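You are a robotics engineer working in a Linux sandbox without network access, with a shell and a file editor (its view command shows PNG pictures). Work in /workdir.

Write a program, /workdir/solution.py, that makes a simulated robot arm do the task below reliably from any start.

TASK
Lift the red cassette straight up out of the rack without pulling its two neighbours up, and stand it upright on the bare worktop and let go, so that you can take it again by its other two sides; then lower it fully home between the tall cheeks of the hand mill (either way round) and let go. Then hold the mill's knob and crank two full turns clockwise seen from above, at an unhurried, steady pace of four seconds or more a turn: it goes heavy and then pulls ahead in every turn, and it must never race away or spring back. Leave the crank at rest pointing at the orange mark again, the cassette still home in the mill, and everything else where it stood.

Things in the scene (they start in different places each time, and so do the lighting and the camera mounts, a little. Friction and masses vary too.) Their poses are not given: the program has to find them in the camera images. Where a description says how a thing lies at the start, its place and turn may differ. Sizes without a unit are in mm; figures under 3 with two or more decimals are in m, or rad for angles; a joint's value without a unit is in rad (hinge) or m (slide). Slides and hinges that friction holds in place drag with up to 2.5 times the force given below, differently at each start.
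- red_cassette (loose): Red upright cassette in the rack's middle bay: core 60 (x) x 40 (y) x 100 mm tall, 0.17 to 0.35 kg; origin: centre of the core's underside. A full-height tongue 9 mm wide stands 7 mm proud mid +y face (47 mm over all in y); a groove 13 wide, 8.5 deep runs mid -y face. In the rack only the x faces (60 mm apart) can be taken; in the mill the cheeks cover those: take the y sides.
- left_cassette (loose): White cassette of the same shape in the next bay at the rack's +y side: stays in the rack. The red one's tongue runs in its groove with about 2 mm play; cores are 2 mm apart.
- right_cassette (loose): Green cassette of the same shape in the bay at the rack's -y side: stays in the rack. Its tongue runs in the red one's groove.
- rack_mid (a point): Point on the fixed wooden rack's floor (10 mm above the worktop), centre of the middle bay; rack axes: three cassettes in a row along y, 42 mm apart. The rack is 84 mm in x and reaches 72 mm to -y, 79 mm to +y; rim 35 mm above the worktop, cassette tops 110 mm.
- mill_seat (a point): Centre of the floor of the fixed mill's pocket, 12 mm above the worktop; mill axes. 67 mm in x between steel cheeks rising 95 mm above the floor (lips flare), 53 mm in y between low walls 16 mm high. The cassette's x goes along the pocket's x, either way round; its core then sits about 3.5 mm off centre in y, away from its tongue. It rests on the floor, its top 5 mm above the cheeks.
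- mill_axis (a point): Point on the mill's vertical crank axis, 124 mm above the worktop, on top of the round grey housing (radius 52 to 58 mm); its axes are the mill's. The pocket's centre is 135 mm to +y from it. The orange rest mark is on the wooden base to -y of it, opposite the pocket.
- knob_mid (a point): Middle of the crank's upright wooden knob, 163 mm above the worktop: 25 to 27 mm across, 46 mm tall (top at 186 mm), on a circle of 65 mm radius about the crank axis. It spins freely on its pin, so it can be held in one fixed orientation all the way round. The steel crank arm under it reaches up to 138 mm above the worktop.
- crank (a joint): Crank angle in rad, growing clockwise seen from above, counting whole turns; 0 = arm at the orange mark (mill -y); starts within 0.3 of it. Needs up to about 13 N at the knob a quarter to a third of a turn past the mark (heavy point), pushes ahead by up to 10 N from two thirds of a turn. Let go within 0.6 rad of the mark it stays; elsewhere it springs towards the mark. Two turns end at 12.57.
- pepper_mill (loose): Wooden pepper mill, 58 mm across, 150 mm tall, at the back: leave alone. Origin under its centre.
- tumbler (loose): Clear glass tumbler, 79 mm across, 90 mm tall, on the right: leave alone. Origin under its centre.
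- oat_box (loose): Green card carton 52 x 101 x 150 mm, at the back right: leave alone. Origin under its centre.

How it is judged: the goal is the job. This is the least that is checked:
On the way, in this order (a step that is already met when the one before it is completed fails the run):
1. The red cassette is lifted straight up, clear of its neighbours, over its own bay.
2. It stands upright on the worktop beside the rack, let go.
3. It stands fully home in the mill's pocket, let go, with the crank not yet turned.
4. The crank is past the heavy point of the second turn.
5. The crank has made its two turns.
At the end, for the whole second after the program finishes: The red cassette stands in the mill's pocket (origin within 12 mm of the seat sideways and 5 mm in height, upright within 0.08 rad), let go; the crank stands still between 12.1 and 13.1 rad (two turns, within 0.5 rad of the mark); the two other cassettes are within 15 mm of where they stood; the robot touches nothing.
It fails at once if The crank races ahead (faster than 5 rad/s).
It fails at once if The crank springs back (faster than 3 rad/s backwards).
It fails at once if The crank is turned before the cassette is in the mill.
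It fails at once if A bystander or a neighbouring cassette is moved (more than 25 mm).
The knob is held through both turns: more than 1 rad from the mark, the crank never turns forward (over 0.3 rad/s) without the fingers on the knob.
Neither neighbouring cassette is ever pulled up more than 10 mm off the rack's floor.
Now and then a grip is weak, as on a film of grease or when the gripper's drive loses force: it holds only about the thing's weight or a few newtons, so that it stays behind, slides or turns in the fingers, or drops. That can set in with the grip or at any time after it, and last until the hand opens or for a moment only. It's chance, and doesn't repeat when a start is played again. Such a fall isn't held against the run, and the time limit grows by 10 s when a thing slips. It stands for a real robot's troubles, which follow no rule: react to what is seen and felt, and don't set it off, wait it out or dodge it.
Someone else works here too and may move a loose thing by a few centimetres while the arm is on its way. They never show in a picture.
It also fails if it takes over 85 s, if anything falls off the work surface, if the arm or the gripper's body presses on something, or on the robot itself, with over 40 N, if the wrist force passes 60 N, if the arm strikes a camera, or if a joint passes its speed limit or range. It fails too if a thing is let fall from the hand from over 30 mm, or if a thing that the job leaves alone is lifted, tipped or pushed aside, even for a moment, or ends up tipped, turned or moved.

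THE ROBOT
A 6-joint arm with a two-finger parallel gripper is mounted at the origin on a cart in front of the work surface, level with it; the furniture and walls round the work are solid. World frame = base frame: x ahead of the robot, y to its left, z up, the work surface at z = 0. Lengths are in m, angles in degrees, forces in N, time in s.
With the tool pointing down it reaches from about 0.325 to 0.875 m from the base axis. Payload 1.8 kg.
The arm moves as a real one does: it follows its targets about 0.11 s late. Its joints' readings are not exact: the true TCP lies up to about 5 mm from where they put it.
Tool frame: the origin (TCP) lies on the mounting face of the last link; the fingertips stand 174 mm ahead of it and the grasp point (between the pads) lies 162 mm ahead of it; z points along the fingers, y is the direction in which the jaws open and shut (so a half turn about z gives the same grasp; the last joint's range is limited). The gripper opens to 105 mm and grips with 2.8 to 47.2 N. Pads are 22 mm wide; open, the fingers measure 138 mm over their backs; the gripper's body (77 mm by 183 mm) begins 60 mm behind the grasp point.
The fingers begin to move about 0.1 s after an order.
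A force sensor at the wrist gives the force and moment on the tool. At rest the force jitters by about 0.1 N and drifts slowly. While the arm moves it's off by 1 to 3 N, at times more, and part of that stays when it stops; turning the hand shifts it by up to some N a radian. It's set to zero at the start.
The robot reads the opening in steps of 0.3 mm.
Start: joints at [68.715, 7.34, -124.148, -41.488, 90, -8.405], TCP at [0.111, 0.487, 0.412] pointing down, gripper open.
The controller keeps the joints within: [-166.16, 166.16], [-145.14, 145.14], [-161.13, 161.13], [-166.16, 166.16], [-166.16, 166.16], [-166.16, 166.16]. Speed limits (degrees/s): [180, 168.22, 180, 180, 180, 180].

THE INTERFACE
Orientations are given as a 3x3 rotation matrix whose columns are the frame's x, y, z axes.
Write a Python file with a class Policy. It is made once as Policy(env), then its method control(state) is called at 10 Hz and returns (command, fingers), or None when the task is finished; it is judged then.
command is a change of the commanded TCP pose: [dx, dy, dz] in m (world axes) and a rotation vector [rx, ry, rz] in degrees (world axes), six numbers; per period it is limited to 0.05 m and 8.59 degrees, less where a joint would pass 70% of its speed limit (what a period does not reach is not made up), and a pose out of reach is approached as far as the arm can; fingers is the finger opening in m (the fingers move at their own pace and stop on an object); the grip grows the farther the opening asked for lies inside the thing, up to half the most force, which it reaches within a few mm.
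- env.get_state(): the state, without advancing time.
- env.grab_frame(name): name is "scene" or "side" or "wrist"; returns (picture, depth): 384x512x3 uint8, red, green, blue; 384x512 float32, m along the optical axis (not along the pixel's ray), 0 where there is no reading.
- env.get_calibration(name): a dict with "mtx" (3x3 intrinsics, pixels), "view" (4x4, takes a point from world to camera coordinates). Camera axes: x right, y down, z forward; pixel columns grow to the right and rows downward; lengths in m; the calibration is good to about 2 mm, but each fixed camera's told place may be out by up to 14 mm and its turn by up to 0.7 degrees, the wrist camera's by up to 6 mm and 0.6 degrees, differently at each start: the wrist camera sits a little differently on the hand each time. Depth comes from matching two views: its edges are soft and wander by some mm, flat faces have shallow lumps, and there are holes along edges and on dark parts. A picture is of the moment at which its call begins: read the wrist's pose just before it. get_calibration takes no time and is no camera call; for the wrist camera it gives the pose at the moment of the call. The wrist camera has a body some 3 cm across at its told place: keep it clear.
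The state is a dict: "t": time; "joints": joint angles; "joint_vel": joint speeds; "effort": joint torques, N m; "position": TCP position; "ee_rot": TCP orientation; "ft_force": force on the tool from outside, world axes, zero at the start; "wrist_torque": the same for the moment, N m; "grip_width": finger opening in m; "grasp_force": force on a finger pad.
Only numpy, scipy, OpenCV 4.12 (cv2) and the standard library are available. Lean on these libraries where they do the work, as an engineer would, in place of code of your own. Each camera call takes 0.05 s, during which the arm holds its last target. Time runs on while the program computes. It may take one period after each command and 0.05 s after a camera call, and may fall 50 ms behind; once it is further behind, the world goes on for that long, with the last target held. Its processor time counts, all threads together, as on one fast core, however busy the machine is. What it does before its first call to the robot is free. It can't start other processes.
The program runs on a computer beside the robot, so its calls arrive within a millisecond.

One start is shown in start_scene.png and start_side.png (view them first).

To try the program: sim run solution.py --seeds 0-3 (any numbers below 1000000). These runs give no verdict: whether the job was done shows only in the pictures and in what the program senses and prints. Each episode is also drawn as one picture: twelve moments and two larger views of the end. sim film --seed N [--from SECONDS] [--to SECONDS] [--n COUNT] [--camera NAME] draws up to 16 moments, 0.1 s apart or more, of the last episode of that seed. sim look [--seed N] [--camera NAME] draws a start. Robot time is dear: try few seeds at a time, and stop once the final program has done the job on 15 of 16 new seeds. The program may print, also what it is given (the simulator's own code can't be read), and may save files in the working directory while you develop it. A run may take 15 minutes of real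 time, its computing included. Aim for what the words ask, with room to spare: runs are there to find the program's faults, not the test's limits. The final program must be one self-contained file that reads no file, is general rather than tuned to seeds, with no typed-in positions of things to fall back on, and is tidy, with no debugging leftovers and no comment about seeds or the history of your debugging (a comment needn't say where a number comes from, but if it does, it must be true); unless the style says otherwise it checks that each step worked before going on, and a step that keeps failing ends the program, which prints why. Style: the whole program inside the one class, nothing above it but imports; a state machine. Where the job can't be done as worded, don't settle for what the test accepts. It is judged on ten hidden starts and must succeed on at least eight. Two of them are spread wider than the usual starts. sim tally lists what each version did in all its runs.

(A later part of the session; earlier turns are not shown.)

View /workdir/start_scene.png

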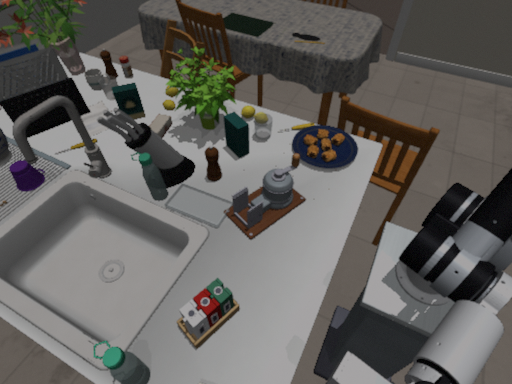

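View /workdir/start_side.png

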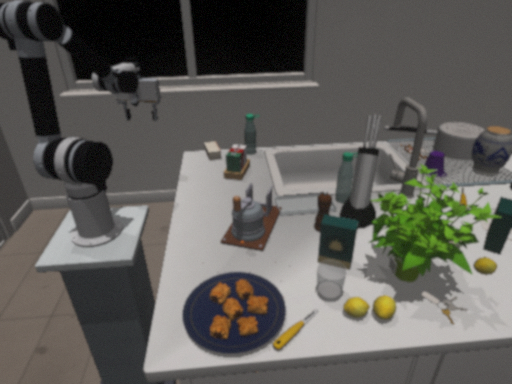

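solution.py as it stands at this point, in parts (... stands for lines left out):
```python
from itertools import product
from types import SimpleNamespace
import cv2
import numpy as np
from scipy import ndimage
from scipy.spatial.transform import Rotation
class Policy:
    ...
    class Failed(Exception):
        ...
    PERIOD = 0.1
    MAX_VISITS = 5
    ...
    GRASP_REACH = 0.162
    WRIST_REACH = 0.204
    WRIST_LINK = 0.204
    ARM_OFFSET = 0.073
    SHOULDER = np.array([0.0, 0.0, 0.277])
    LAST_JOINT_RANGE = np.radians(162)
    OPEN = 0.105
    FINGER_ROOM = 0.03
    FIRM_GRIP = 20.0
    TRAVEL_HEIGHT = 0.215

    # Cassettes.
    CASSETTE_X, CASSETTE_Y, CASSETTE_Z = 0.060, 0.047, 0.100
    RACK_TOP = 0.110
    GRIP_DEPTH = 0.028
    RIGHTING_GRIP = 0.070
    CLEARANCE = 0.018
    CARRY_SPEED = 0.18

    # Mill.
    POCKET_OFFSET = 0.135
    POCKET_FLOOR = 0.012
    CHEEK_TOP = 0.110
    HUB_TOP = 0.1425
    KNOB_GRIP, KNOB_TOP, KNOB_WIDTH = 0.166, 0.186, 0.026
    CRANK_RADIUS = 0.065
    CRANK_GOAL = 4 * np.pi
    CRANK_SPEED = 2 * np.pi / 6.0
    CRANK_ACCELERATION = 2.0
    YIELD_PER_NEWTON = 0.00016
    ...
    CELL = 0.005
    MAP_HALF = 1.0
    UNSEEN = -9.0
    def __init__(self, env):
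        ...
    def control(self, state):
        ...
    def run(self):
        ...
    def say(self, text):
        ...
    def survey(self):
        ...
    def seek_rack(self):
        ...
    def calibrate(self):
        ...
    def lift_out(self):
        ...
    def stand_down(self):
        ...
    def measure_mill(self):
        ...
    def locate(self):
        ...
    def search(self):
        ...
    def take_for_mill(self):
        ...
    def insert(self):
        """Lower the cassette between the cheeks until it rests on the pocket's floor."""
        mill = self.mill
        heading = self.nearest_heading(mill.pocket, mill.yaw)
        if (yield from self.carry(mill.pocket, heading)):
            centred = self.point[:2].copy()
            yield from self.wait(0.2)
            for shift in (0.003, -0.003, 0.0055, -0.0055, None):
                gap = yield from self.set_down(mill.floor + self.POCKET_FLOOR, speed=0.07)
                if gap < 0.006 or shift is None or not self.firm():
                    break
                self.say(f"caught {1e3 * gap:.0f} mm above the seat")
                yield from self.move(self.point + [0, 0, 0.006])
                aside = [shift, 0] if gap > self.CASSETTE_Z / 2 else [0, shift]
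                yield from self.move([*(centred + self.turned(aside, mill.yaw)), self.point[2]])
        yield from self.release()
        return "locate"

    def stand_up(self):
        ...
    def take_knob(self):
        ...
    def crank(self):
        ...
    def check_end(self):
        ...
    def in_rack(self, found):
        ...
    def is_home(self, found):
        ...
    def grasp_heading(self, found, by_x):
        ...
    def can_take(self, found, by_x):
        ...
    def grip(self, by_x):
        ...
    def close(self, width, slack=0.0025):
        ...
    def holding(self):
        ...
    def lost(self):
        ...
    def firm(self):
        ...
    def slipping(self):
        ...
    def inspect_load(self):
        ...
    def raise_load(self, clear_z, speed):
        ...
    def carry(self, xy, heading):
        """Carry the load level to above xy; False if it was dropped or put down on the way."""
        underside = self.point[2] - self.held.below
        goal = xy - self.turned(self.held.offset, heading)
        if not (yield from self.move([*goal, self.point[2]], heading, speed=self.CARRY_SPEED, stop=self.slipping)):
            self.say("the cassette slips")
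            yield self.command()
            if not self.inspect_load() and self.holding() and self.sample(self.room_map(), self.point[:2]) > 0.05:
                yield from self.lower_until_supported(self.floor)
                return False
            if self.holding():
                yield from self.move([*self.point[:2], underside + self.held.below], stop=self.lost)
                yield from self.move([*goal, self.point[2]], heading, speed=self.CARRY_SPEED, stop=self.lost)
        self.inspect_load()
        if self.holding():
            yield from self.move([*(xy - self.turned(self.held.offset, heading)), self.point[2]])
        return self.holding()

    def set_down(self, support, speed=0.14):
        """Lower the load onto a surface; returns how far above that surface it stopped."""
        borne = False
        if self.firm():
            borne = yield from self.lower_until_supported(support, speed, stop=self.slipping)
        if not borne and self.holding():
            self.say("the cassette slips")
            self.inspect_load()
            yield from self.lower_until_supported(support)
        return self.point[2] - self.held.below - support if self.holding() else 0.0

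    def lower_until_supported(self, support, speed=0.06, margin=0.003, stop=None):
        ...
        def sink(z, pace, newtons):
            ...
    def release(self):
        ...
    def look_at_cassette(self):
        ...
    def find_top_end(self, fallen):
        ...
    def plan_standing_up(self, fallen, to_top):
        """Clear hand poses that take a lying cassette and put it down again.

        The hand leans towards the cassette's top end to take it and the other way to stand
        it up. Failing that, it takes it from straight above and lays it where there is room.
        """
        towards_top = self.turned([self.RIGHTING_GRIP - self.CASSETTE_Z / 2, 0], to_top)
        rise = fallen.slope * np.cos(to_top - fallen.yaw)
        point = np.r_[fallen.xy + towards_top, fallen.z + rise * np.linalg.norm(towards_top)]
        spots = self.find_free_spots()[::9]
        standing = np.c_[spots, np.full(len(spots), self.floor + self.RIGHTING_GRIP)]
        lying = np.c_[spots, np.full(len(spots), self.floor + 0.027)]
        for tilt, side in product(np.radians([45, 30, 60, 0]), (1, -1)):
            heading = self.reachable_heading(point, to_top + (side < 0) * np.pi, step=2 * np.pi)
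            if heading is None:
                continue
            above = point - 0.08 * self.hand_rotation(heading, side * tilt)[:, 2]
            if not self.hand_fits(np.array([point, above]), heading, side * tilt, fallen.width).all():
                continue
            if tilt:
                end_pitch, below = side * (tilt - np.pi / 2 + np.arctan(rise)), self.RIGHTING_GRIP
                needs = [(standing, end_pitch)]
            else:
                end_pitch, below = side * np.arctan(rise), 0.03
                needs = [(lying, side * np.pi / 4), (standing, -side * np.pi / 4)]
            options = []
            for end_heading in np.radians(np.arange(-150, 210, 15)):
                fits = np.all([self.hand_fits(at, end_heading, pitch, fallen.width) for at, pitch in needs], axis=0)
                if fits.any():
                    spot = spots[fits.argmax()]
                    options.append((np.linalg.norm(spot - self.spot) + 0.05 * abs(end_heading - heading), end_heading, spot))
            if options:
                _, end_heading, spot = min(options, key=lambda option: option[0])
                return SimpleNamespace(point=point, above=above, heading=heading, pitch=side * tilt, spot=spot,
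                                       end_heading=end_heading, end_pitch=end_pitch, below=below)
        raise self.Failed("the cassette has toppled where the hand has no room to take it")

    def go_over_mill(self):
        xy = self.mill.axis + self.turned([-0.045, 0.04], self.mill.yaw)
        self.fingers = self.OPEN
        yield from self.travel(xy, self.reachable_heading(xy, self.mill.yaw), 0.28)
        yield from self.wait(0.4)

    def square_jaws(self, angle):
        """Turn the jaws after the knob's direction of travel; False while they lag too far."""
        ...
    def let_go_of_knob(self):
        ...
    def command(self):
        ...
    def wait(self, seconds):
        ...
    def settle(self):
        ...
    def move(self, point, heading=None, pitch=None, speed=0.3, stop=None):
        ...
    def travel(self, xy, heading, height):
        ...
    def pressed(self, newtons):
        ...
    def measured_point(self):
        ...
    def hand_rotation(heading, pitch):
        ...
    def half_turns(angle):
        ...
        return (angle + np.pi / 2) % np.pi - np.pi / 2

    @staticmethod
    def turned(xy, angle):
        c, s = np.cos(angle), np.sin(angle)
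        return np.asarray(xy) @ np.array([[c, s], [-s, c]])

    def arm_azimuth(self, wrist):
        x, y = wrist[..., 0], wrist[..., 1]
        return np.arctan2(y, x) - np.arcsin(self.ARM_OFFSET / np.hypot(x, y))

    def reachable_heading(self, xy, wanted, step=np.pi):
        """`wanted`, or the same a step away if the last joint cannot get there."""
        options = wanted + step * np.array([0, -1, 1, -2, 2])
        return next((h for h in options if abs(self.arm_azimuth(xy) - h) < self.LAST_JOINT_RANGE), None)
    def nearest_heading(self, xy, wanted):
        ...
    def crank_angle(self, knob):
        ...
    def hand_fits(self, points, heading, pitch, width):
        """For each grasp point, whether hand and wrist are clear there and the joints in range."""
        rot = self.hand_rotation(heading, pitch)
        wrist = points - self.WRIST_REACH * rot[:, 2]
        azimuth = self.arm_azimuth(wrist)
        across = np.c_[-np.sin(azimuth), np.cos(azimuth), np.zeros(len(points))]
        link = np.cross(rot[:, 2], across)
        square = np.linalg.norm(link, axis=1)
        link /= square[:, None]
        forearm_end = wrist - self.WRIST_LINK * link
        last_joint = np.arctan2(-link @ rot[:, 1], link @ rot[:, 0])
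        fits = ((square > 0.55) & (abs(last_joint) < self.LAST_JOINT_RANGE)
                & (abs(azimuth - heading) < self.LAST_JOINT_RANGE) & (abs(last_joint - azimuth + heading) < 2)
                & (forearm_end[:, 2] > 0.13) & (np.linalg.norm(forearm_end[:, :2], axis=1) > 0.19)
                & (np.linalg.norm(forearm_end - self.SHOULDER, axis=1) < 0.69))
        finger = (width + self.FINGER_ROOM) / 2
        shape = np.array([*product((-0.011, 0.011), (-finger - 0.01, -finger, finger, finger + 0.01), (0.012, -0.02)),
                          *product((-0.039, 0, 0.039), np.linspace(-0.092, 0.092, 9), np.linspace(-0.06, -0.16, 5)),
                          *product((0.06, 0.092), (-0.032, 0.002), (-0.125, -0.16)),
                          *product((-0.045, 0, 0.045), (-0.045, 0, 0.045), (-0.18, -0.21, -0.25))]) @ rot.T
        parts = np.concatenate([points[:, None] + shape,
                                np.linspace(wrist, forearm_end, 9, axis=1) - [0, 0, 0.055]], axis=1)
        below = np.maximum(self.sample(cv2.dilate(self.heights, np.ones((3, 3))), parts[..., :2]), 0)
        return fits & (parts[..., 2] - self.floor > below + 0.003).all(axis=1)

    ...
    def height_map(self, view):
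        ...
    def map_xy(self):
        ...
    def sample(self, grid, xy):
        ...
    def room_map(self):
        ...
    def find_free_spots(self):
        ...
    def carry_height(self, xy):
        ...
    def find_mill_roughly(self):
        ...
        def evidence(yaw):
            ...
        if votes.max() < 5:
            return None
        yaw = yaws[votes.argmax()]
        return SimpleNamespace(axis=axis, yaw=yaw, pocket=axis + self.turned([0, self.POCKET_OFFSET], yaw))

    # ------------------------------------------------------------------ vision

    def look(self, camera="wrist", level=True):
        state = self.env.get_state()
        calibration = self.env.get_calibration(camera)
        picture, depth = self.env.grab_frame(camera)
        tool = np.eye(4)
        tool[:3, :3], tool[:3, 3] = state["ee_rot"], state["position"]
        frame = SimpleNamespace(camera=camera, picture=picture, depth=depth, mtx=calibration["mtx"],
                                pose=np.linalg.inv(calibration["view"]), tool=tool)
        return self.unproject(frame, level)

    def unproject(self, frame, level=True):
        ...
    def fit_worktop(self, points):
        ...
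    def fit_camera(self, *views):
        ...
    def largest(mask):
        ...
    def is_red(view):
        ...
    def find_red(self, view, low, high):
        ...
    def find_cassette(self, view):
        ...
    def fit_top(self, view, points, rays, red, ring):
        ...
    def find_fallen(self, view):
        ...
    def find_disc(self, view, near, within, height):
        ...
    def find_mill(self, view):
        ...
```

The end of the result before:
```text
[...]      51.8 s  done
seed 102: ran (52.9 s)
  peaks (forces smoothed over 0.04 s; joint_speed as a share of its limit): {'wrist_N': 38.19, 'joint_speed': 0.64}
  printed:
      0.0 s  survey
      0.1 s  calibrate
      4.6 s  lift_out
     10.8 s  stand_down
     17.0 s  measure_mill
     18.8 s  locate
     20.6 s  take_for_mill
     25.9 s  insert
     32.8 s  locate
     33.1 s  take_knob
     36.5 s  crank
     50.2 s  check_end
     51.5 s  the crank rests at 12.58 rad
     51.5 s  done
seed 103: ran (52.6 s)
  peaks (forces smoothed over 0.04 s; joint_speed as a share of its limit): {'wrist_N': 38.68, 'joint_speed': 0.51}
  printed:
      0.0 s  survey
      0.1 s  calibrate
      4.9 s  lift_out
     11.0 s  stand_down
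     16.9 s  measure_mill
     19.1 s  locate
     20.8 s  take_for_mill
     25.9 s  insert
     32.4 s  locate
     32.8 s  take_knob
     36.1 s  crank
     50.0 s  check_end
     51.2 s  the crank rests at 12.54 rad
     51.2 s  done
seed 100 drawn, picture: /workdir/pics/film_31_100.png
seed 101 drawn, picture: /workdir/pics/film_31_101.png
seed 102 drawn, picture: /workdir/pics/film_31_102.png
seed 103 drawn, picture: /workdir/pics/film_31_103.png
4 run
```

```bash
cd /workdir; python3 - <<'E'
exec(open('ed.py').read())
rep('''                    options.append((np.linalg.norm(spot - self.spot) + 0.05 * abs(end_heading - heading), end_heading, spot))
''','''                    detour = np.linalg.norm(spot - self.spot) + 0.05 * abs(end_heading - heading)
                    options.append((detour, end_heading, spot))
''')
rep('''        link = np.cross(rot[:, 2], across)
''','''        # The wrist link lies in the arm's plane, square to the tool.
        link = np.cross(rot[:, 2], across)
''')
rep('''        shape = np.array([*product((-0.011''','''        # Points on the fingers, the gripper's body, the camera and the wrist, from the grasp point.
        shape = np.array([*product((-0.011''')
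rep('''    def arm_azimuth(self, wrist):
''','''    def arm_azimuth(self, wrist):
        """The first joint's angle that brings the wrist over a point."""
''')
rep('''    def look(self, camera="wrist", level=True):
''','''    def look(self, camera="wrist", level=True):
        """Take a picture; with `level`, heights are from the worktop as seen in that picture."""
''')
rep('''    def go_over_mill(self):
''','''    def go_over_mill(self):
        """Bring the wrist camera to where it sees the whole mill."""
''')
save()
E
awk 'length>120' solution.py; python3 -m py_compile solution.py; sim run solution.py --seeds 200-207 > r1.txt; cat > sm.sh <<'E'
grep -vE ' s  (survey|calibrate|lift_out|stand_down|measure_mill|locate|take_for_mill|insert|take_knob|crank|check_end)$|printed|drawn' $1 | sed 's/peaks.*: {/{/'
E
sh sm.sh r1.txt
```

```text
seed 200: ran (52.9 s)
  {'wrist_N': 38.44, 'joint_speed': 0.55}
     51.5 s  the crank rests at 12.56 rad
     51.5 s  done
seed 201: ran (61.4 s)
  {'wrist_N': 44.97, 'joint_speed': 0.56}
     31.4 s  caught 8 mm above the seat
     33.5 s  caught 8 mm above the seat
     36.0 s  caught 7 mm above the seat
     38.0 s  caught 8 mm above the seat
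     60.0 s  the crank rests at 12.59 rad
     60.0 s  done
seed 202: ran (52.7 s)
  {'wrist_N': 39.67, 'joint_speed': 0.56}
     51.4 s  the crank rests at 12.57 rad
     51.4 s  done
seed 203: ran (54.4 s)
  {'wrist_N': 43.45, 'joint_speed': 0.57}
     53.0 s  the crank rests at 12.59 rad
     53.0 s  done
seed 204: ran (52.8 s)
  {'wrist_N': 40.13, 'joint_speed': 0.54}
     51.5 s  the crank rests at 12.57 rad
     51.5 s  done
seed 205: ran (53.3 s)
  {'wrist_N': 41.74, 'joint_speed': 0.53}
     52.0 s  the crank rests at 12.57 rad
     52.0 s  done
seed 206: ran (53.5 s)
  {'wrist_N': 38.02, 'joint_speed': 0.49}
     52.1 s  the crank rests at 12.57 rad
     52.1 s  done
seed 207: ran (53.6 s)
  {'wrist_N': 38.55, 'joint_speed': 0.54}
     52.2 s  the crank rests at 12.58 rad
     52.2 s  done
8 run
```

```bash
cd /workdir; sim film --seed 201 --from 26 --to 41 --n 16 --camera wrist
```

View /workdir/pics/part_4_201.png

```text
picture: /workdir/pics/part_4_201.png
```

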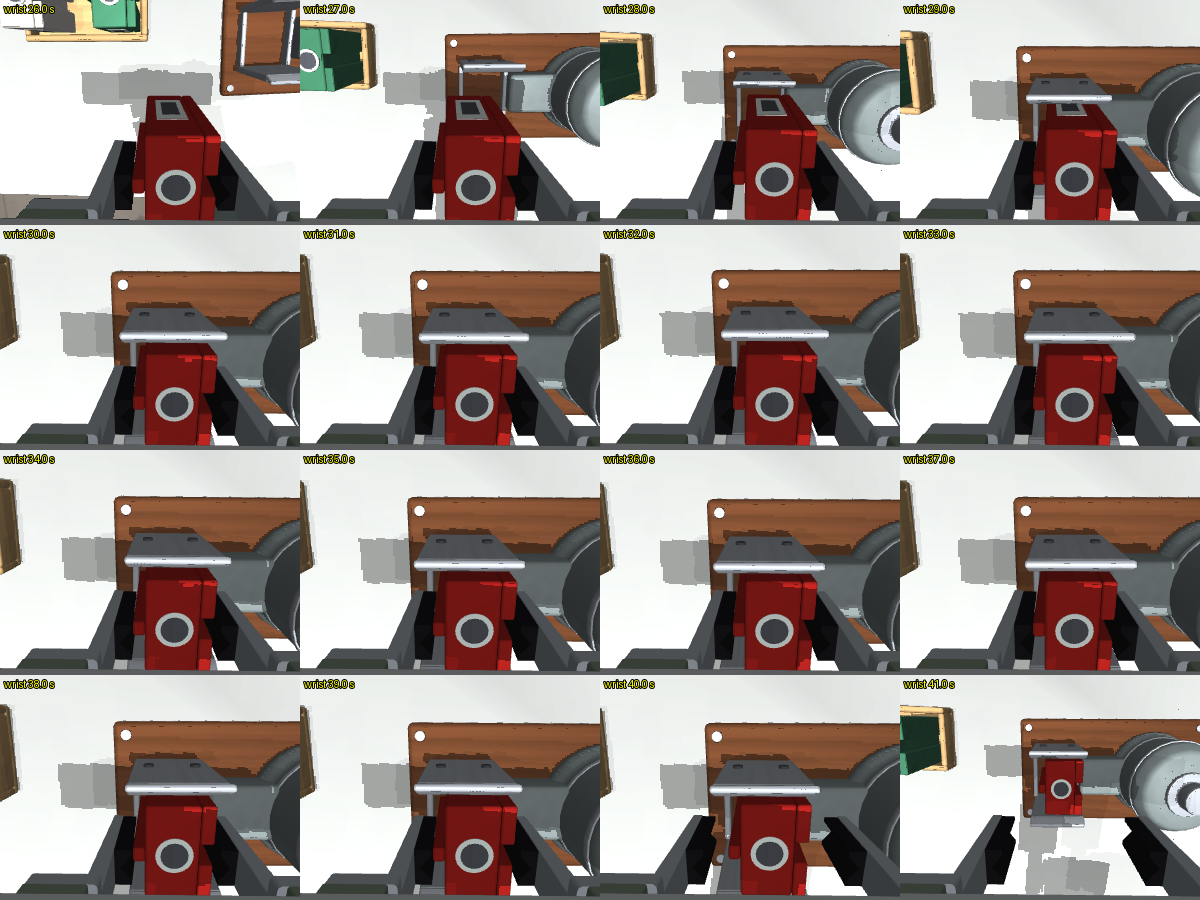

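```bash
cd /workdir; python3 - <<'E'
exec(open('ed.py').read())
rep('''        return self.point[2] - self.held.below - support if self.holding() else 0.0
''','''        if self.point[2] - self.held.below - support > self.SEATED:
            # A brief slide in the fingers also ends the descent early.
            self.inspect_load()
        return self.point[2] - self.held.below - support if self.holding() else 0.0
''')
rep("if gap < 0.006 or","if gap < self.SEATED or")
rep("    CARRY_SPEED","    SEATED = 0.006\n    CARRY_SPEED")
save()
E
sim run solution.py --seeds 300-307 > r2.txt; sh sm.sh r2.txt
```

```text
seed 300: ran (52.1 s)
  {'wrist_N': 38.84, 'joint_speed': 0.58}
     50.8 s  the crank rests at 12.58 rad
     50.8 s  done
seed 301: ran (54.85 s)
  {'wrist_N': 40.34, 'joint_speed': 0.54}
     53.5 s  the crank rests at 12.58 rad
     53.5 s  done
seed 302: ran (52.2 s)
  {'wrist_N': 39.33, 'joint_speed': 0.56}
     50.9 s  the crank rests at 12.58 rad
     50.9 s  done
seed 303: ran (53.85 s)
  {'wrist_N': 40.13, 'joint_speed': 0.5}
     52.5 s  the crank rests at 12.57 rad
     52.5 s  done
seed 304: ran (54.1 s)
  {'wrist_N': 40.12, 'joint_speed': 0.55}
     52.8 s  the crank rests at 12.58 rad
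     52.8 s  done
seed 305: ran (53.9 s)
  {'wrist_N': 39.82, 'joint_speed': 0.6}
     52.5 s  the crank rests at 12.57 rad
     52.5 s  done
seed 306: ran (53.3 s)
  {'wrist_N': 37.12, 'joint_speed': 0.51}
     52.0 s  the crank rests at 12.55 rad
     52.0 s  done
seed 307: ran (52.9 s)
  {'wrist_N': 38.84, 'joint_speed': 0.52}
     51.5 s  the crank rests at 12.57 rad
     51.5 s  done
8 run
```

```bash
cd /workdir; sim run solution.py --seeds 308-315 > r3.txt; sh sm.sh r3.txt; python3 - <<'E'
import re,cv2,numpy as np
for k,f in enumerate(('r2.txt','r3.txt')):
    P=re.findall(r'picture: (\S+)',open(f).read());T=[]
    for p in P:
        im=cv2.imread(p);T.append(np.hstack([np.vstack([im[:225,:300],im[450:675,900:]]),im[675:1125,:600]]))
    cv2.imwrite('ab'[k]+'.png',np.vstack([np.hstack(T[i:i+2]) for i in range(0,8,2)]))
E
sim tally | tail -8
```

View /workdir/a.png

View /workdir/b.png

```text
seed 308: ran (52.35 s, 0.05 s of it while the program computed)
  {'wrist_N': 36.23, 'joint_speed': 0.59}
     51.0 s  the crank rests at 12.57 rad
     51.0 s  done
seed 309: ran (54.05 s, 0.05 s of it while the program computed)
  {'wrist_N': 37.71, 'joint_speed': 0.52}
     52.7 s  the crank rests at 12.57 rad
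     52.7 s  done
seed 310: ran (53.25 s, 0.05 s of it while the program computed)
  {'wrist_N': 36.43, 'joint_speed': 0.56}
     51.9 s  the crank rests at 12.58 rad
     51.9 s  done
seed 311: ran (54.95 s, 0.05 s of it while the program computed)
  {'wrist_N': 41.78, 'joint_speed': 0.56}
     53.6 s  the crank rests at 12.58 rad
     53.6 s  done
seed 312: ran (52.86 s, 0.06 s of it while the program computed)
  {'wrist_N': 39.96, 'joint_speed': 0.51}
     51.5 s  the crank rests at 12.58 rad
     51.5 s  done
seed 313: ran (52.6 s)
  {'wrist_N': 36.27, 'joint_speed': 0.56}
     51.2 s  the crank rests at 12.56 rad
     51.2 s  done
seed 314: ran (53.2 s)
  {'wrist_N': 37.1, 'joint_speed': 0.52}
     51.9 s  the crank rests at 12.58 rad
     51.9 s  done
seed 315: ran (52.6 s)
  {'wrist_N': 39.76, 'joint_speed': 0.57}
     51.2 s  the crank rests at 12.58 rad
     51.2 s  done
8 run
version 10, dev_10.py: 1 runs, on seeds 10; peak wrist force 6 N, highest fall 90 mm, largest shift of a thing to be left alone 3 mm
version 11, dev_7.py: 1 runs, on seeds 7; peak wrist force 47 N, highest fall 0 mm, largest shift of a thing to be left alone 1 mm
version 12, dev_10-12.py: 3 runs, on seeds 10-12; peak wrist force 37 N, highest fall 98 mm, largest shift of a thing to be left alone 1 mm
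version 13, dev_11.py: 1 runs, on seeds 11; peak wrist force 36 N, highest fall 97 mm, largest shift of a thing to be left alone 0 mm
version 14, dev_13.py: 2 runs, on seeds 8,13; peak wrist force 38 N, highest fall 96 mm, largest shift of a thing to be left alone 1 mm
version 15, solution.py: 4 runs, on seeds 100-103; peak wrist force 39 N, highest fall 0 mm, largest shift of a thing to be left alone 1 mm
version 16, solution.py: 8 runs, on seeds 200-207; peak wrist force 45 N, highest fall 0 mm, largest shift of a thing to be left alone 1 mm
version 17, solution.py as it stands: 16 runs, on seeds 300-315; peak wrist force 42 N, highest fall 0 mm, largest shift of a thing to be left alone 1 mm
```

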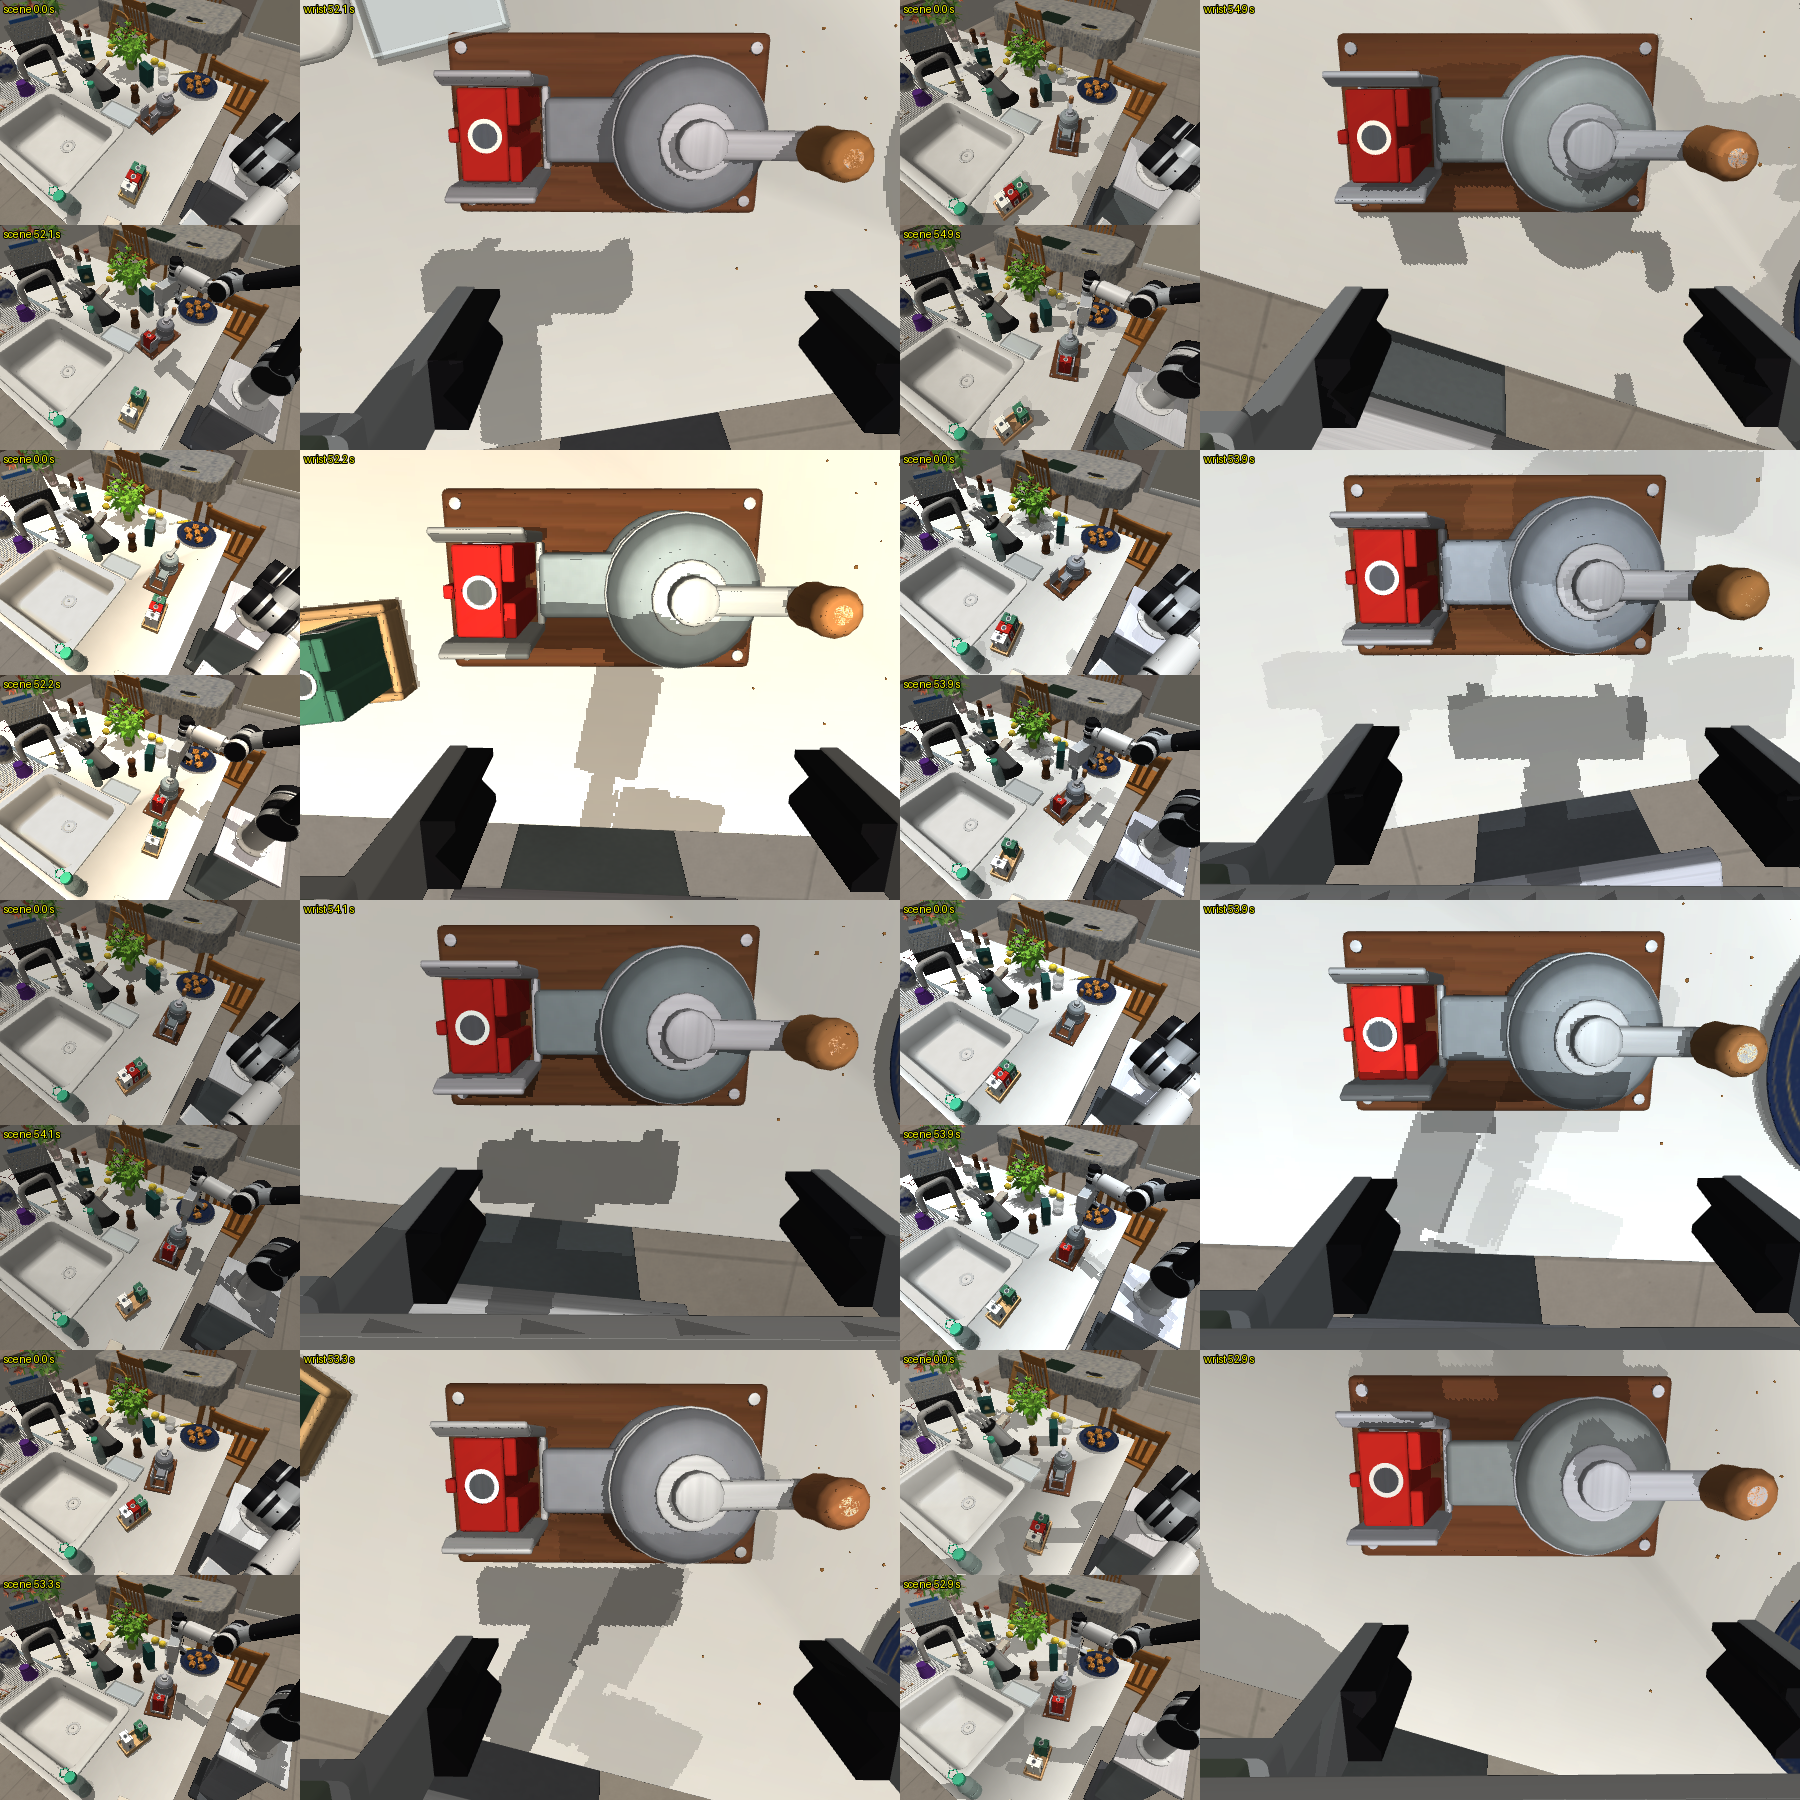

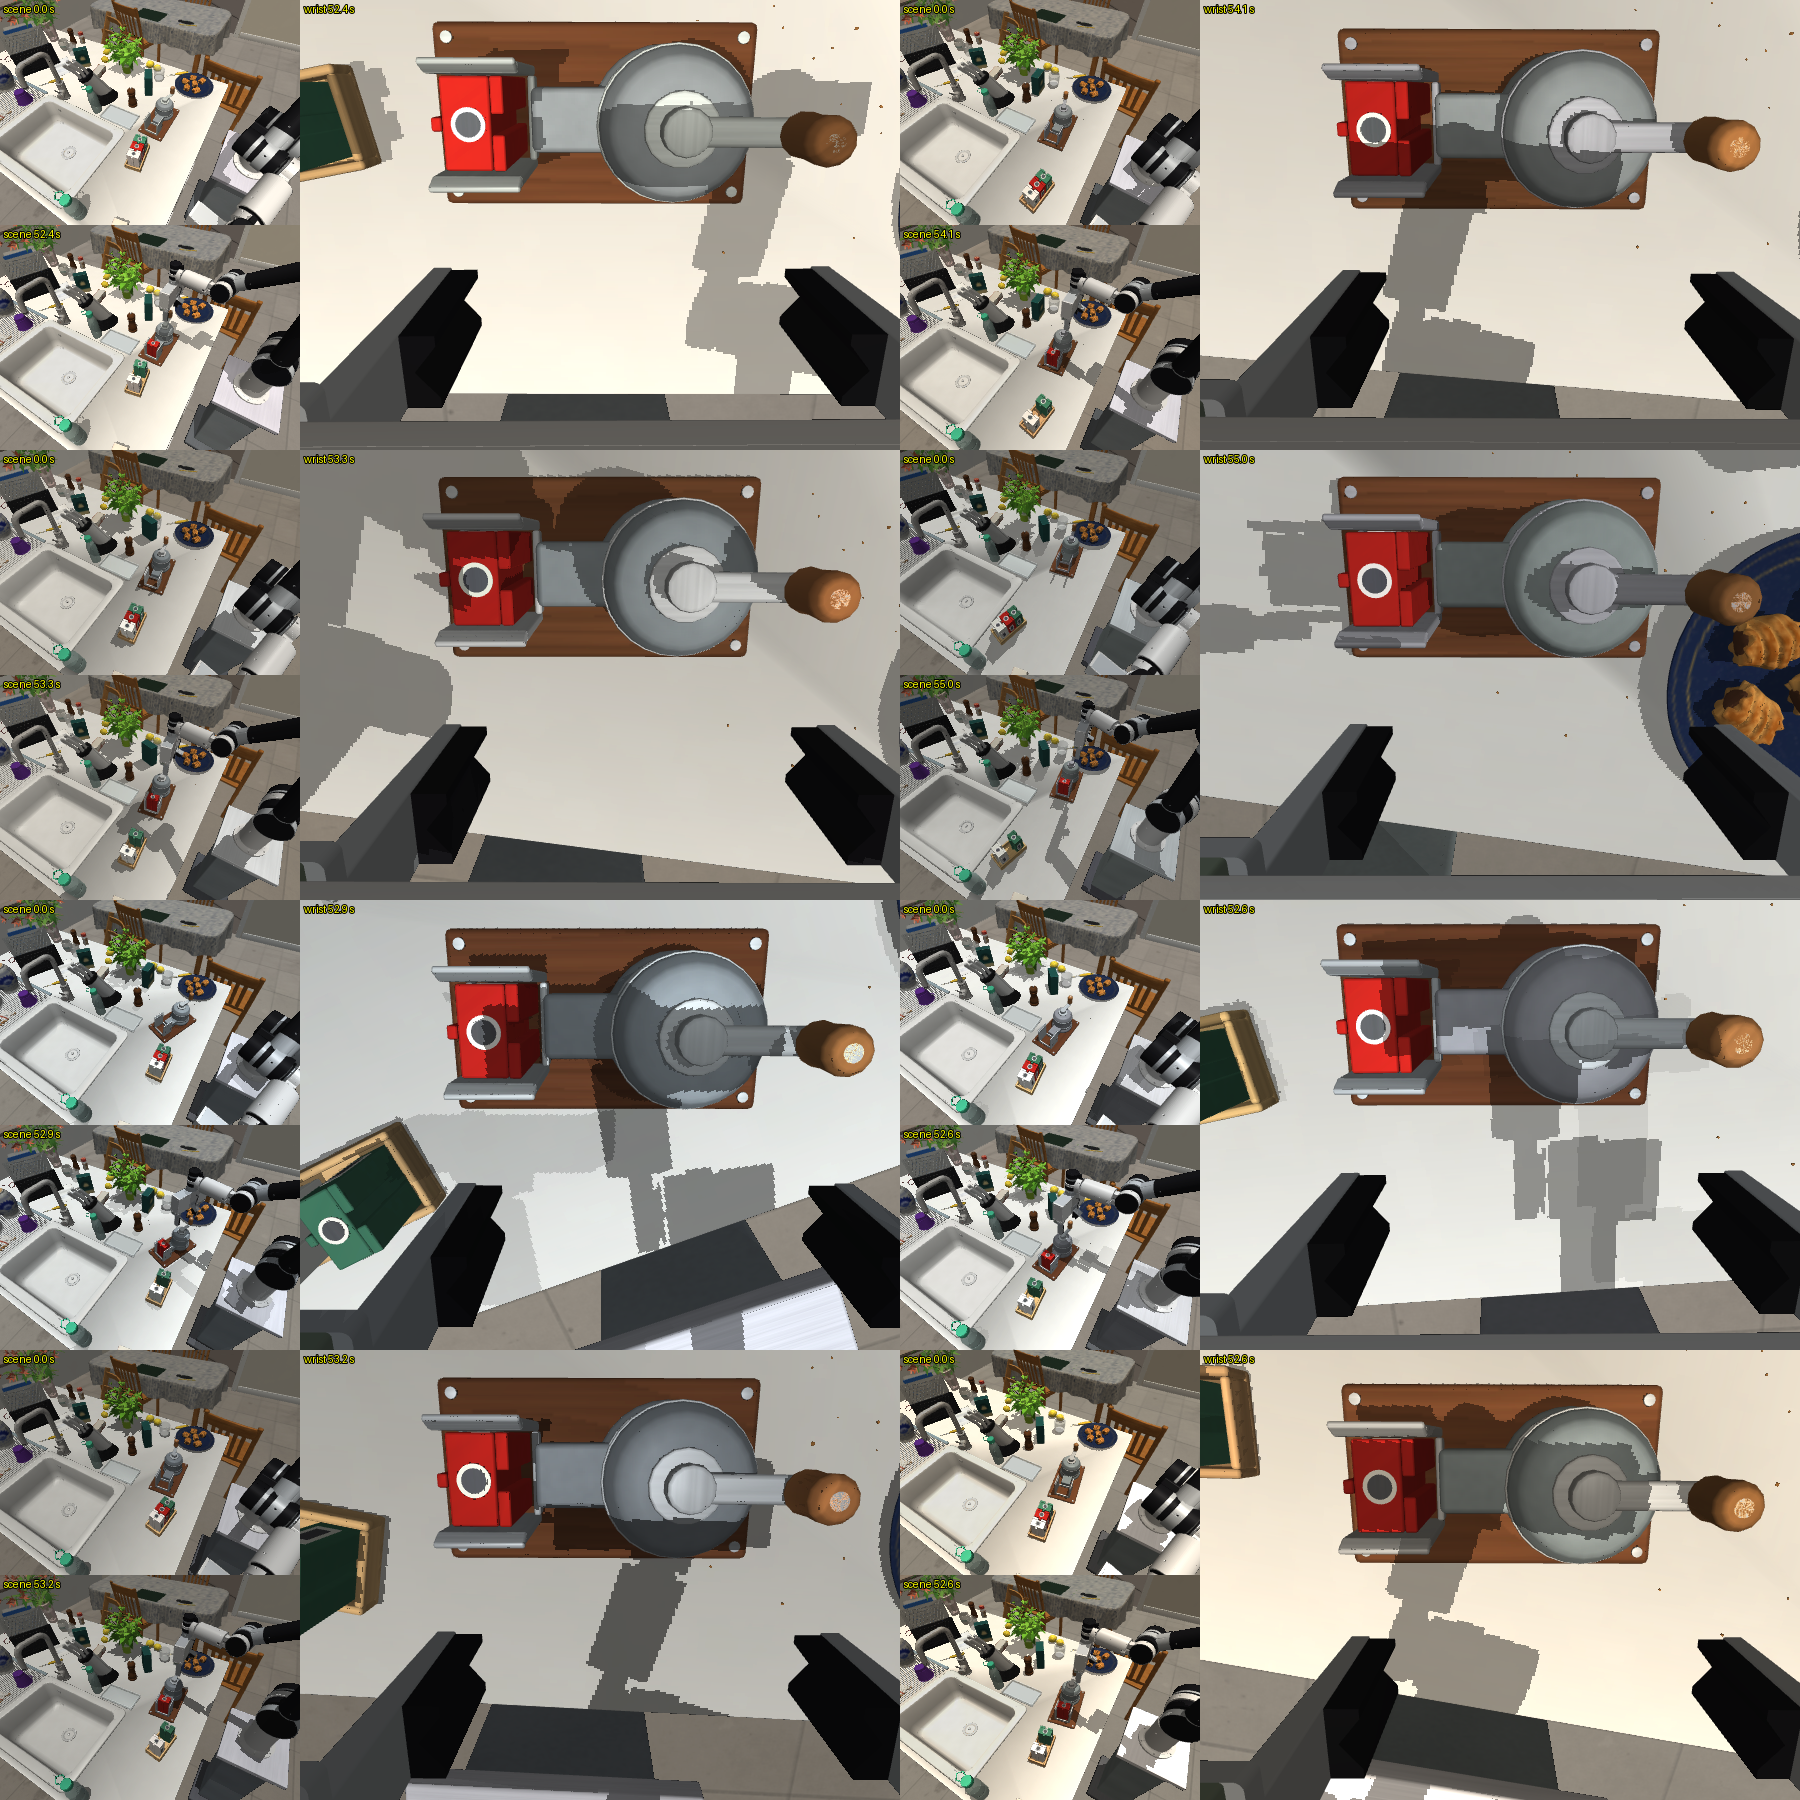

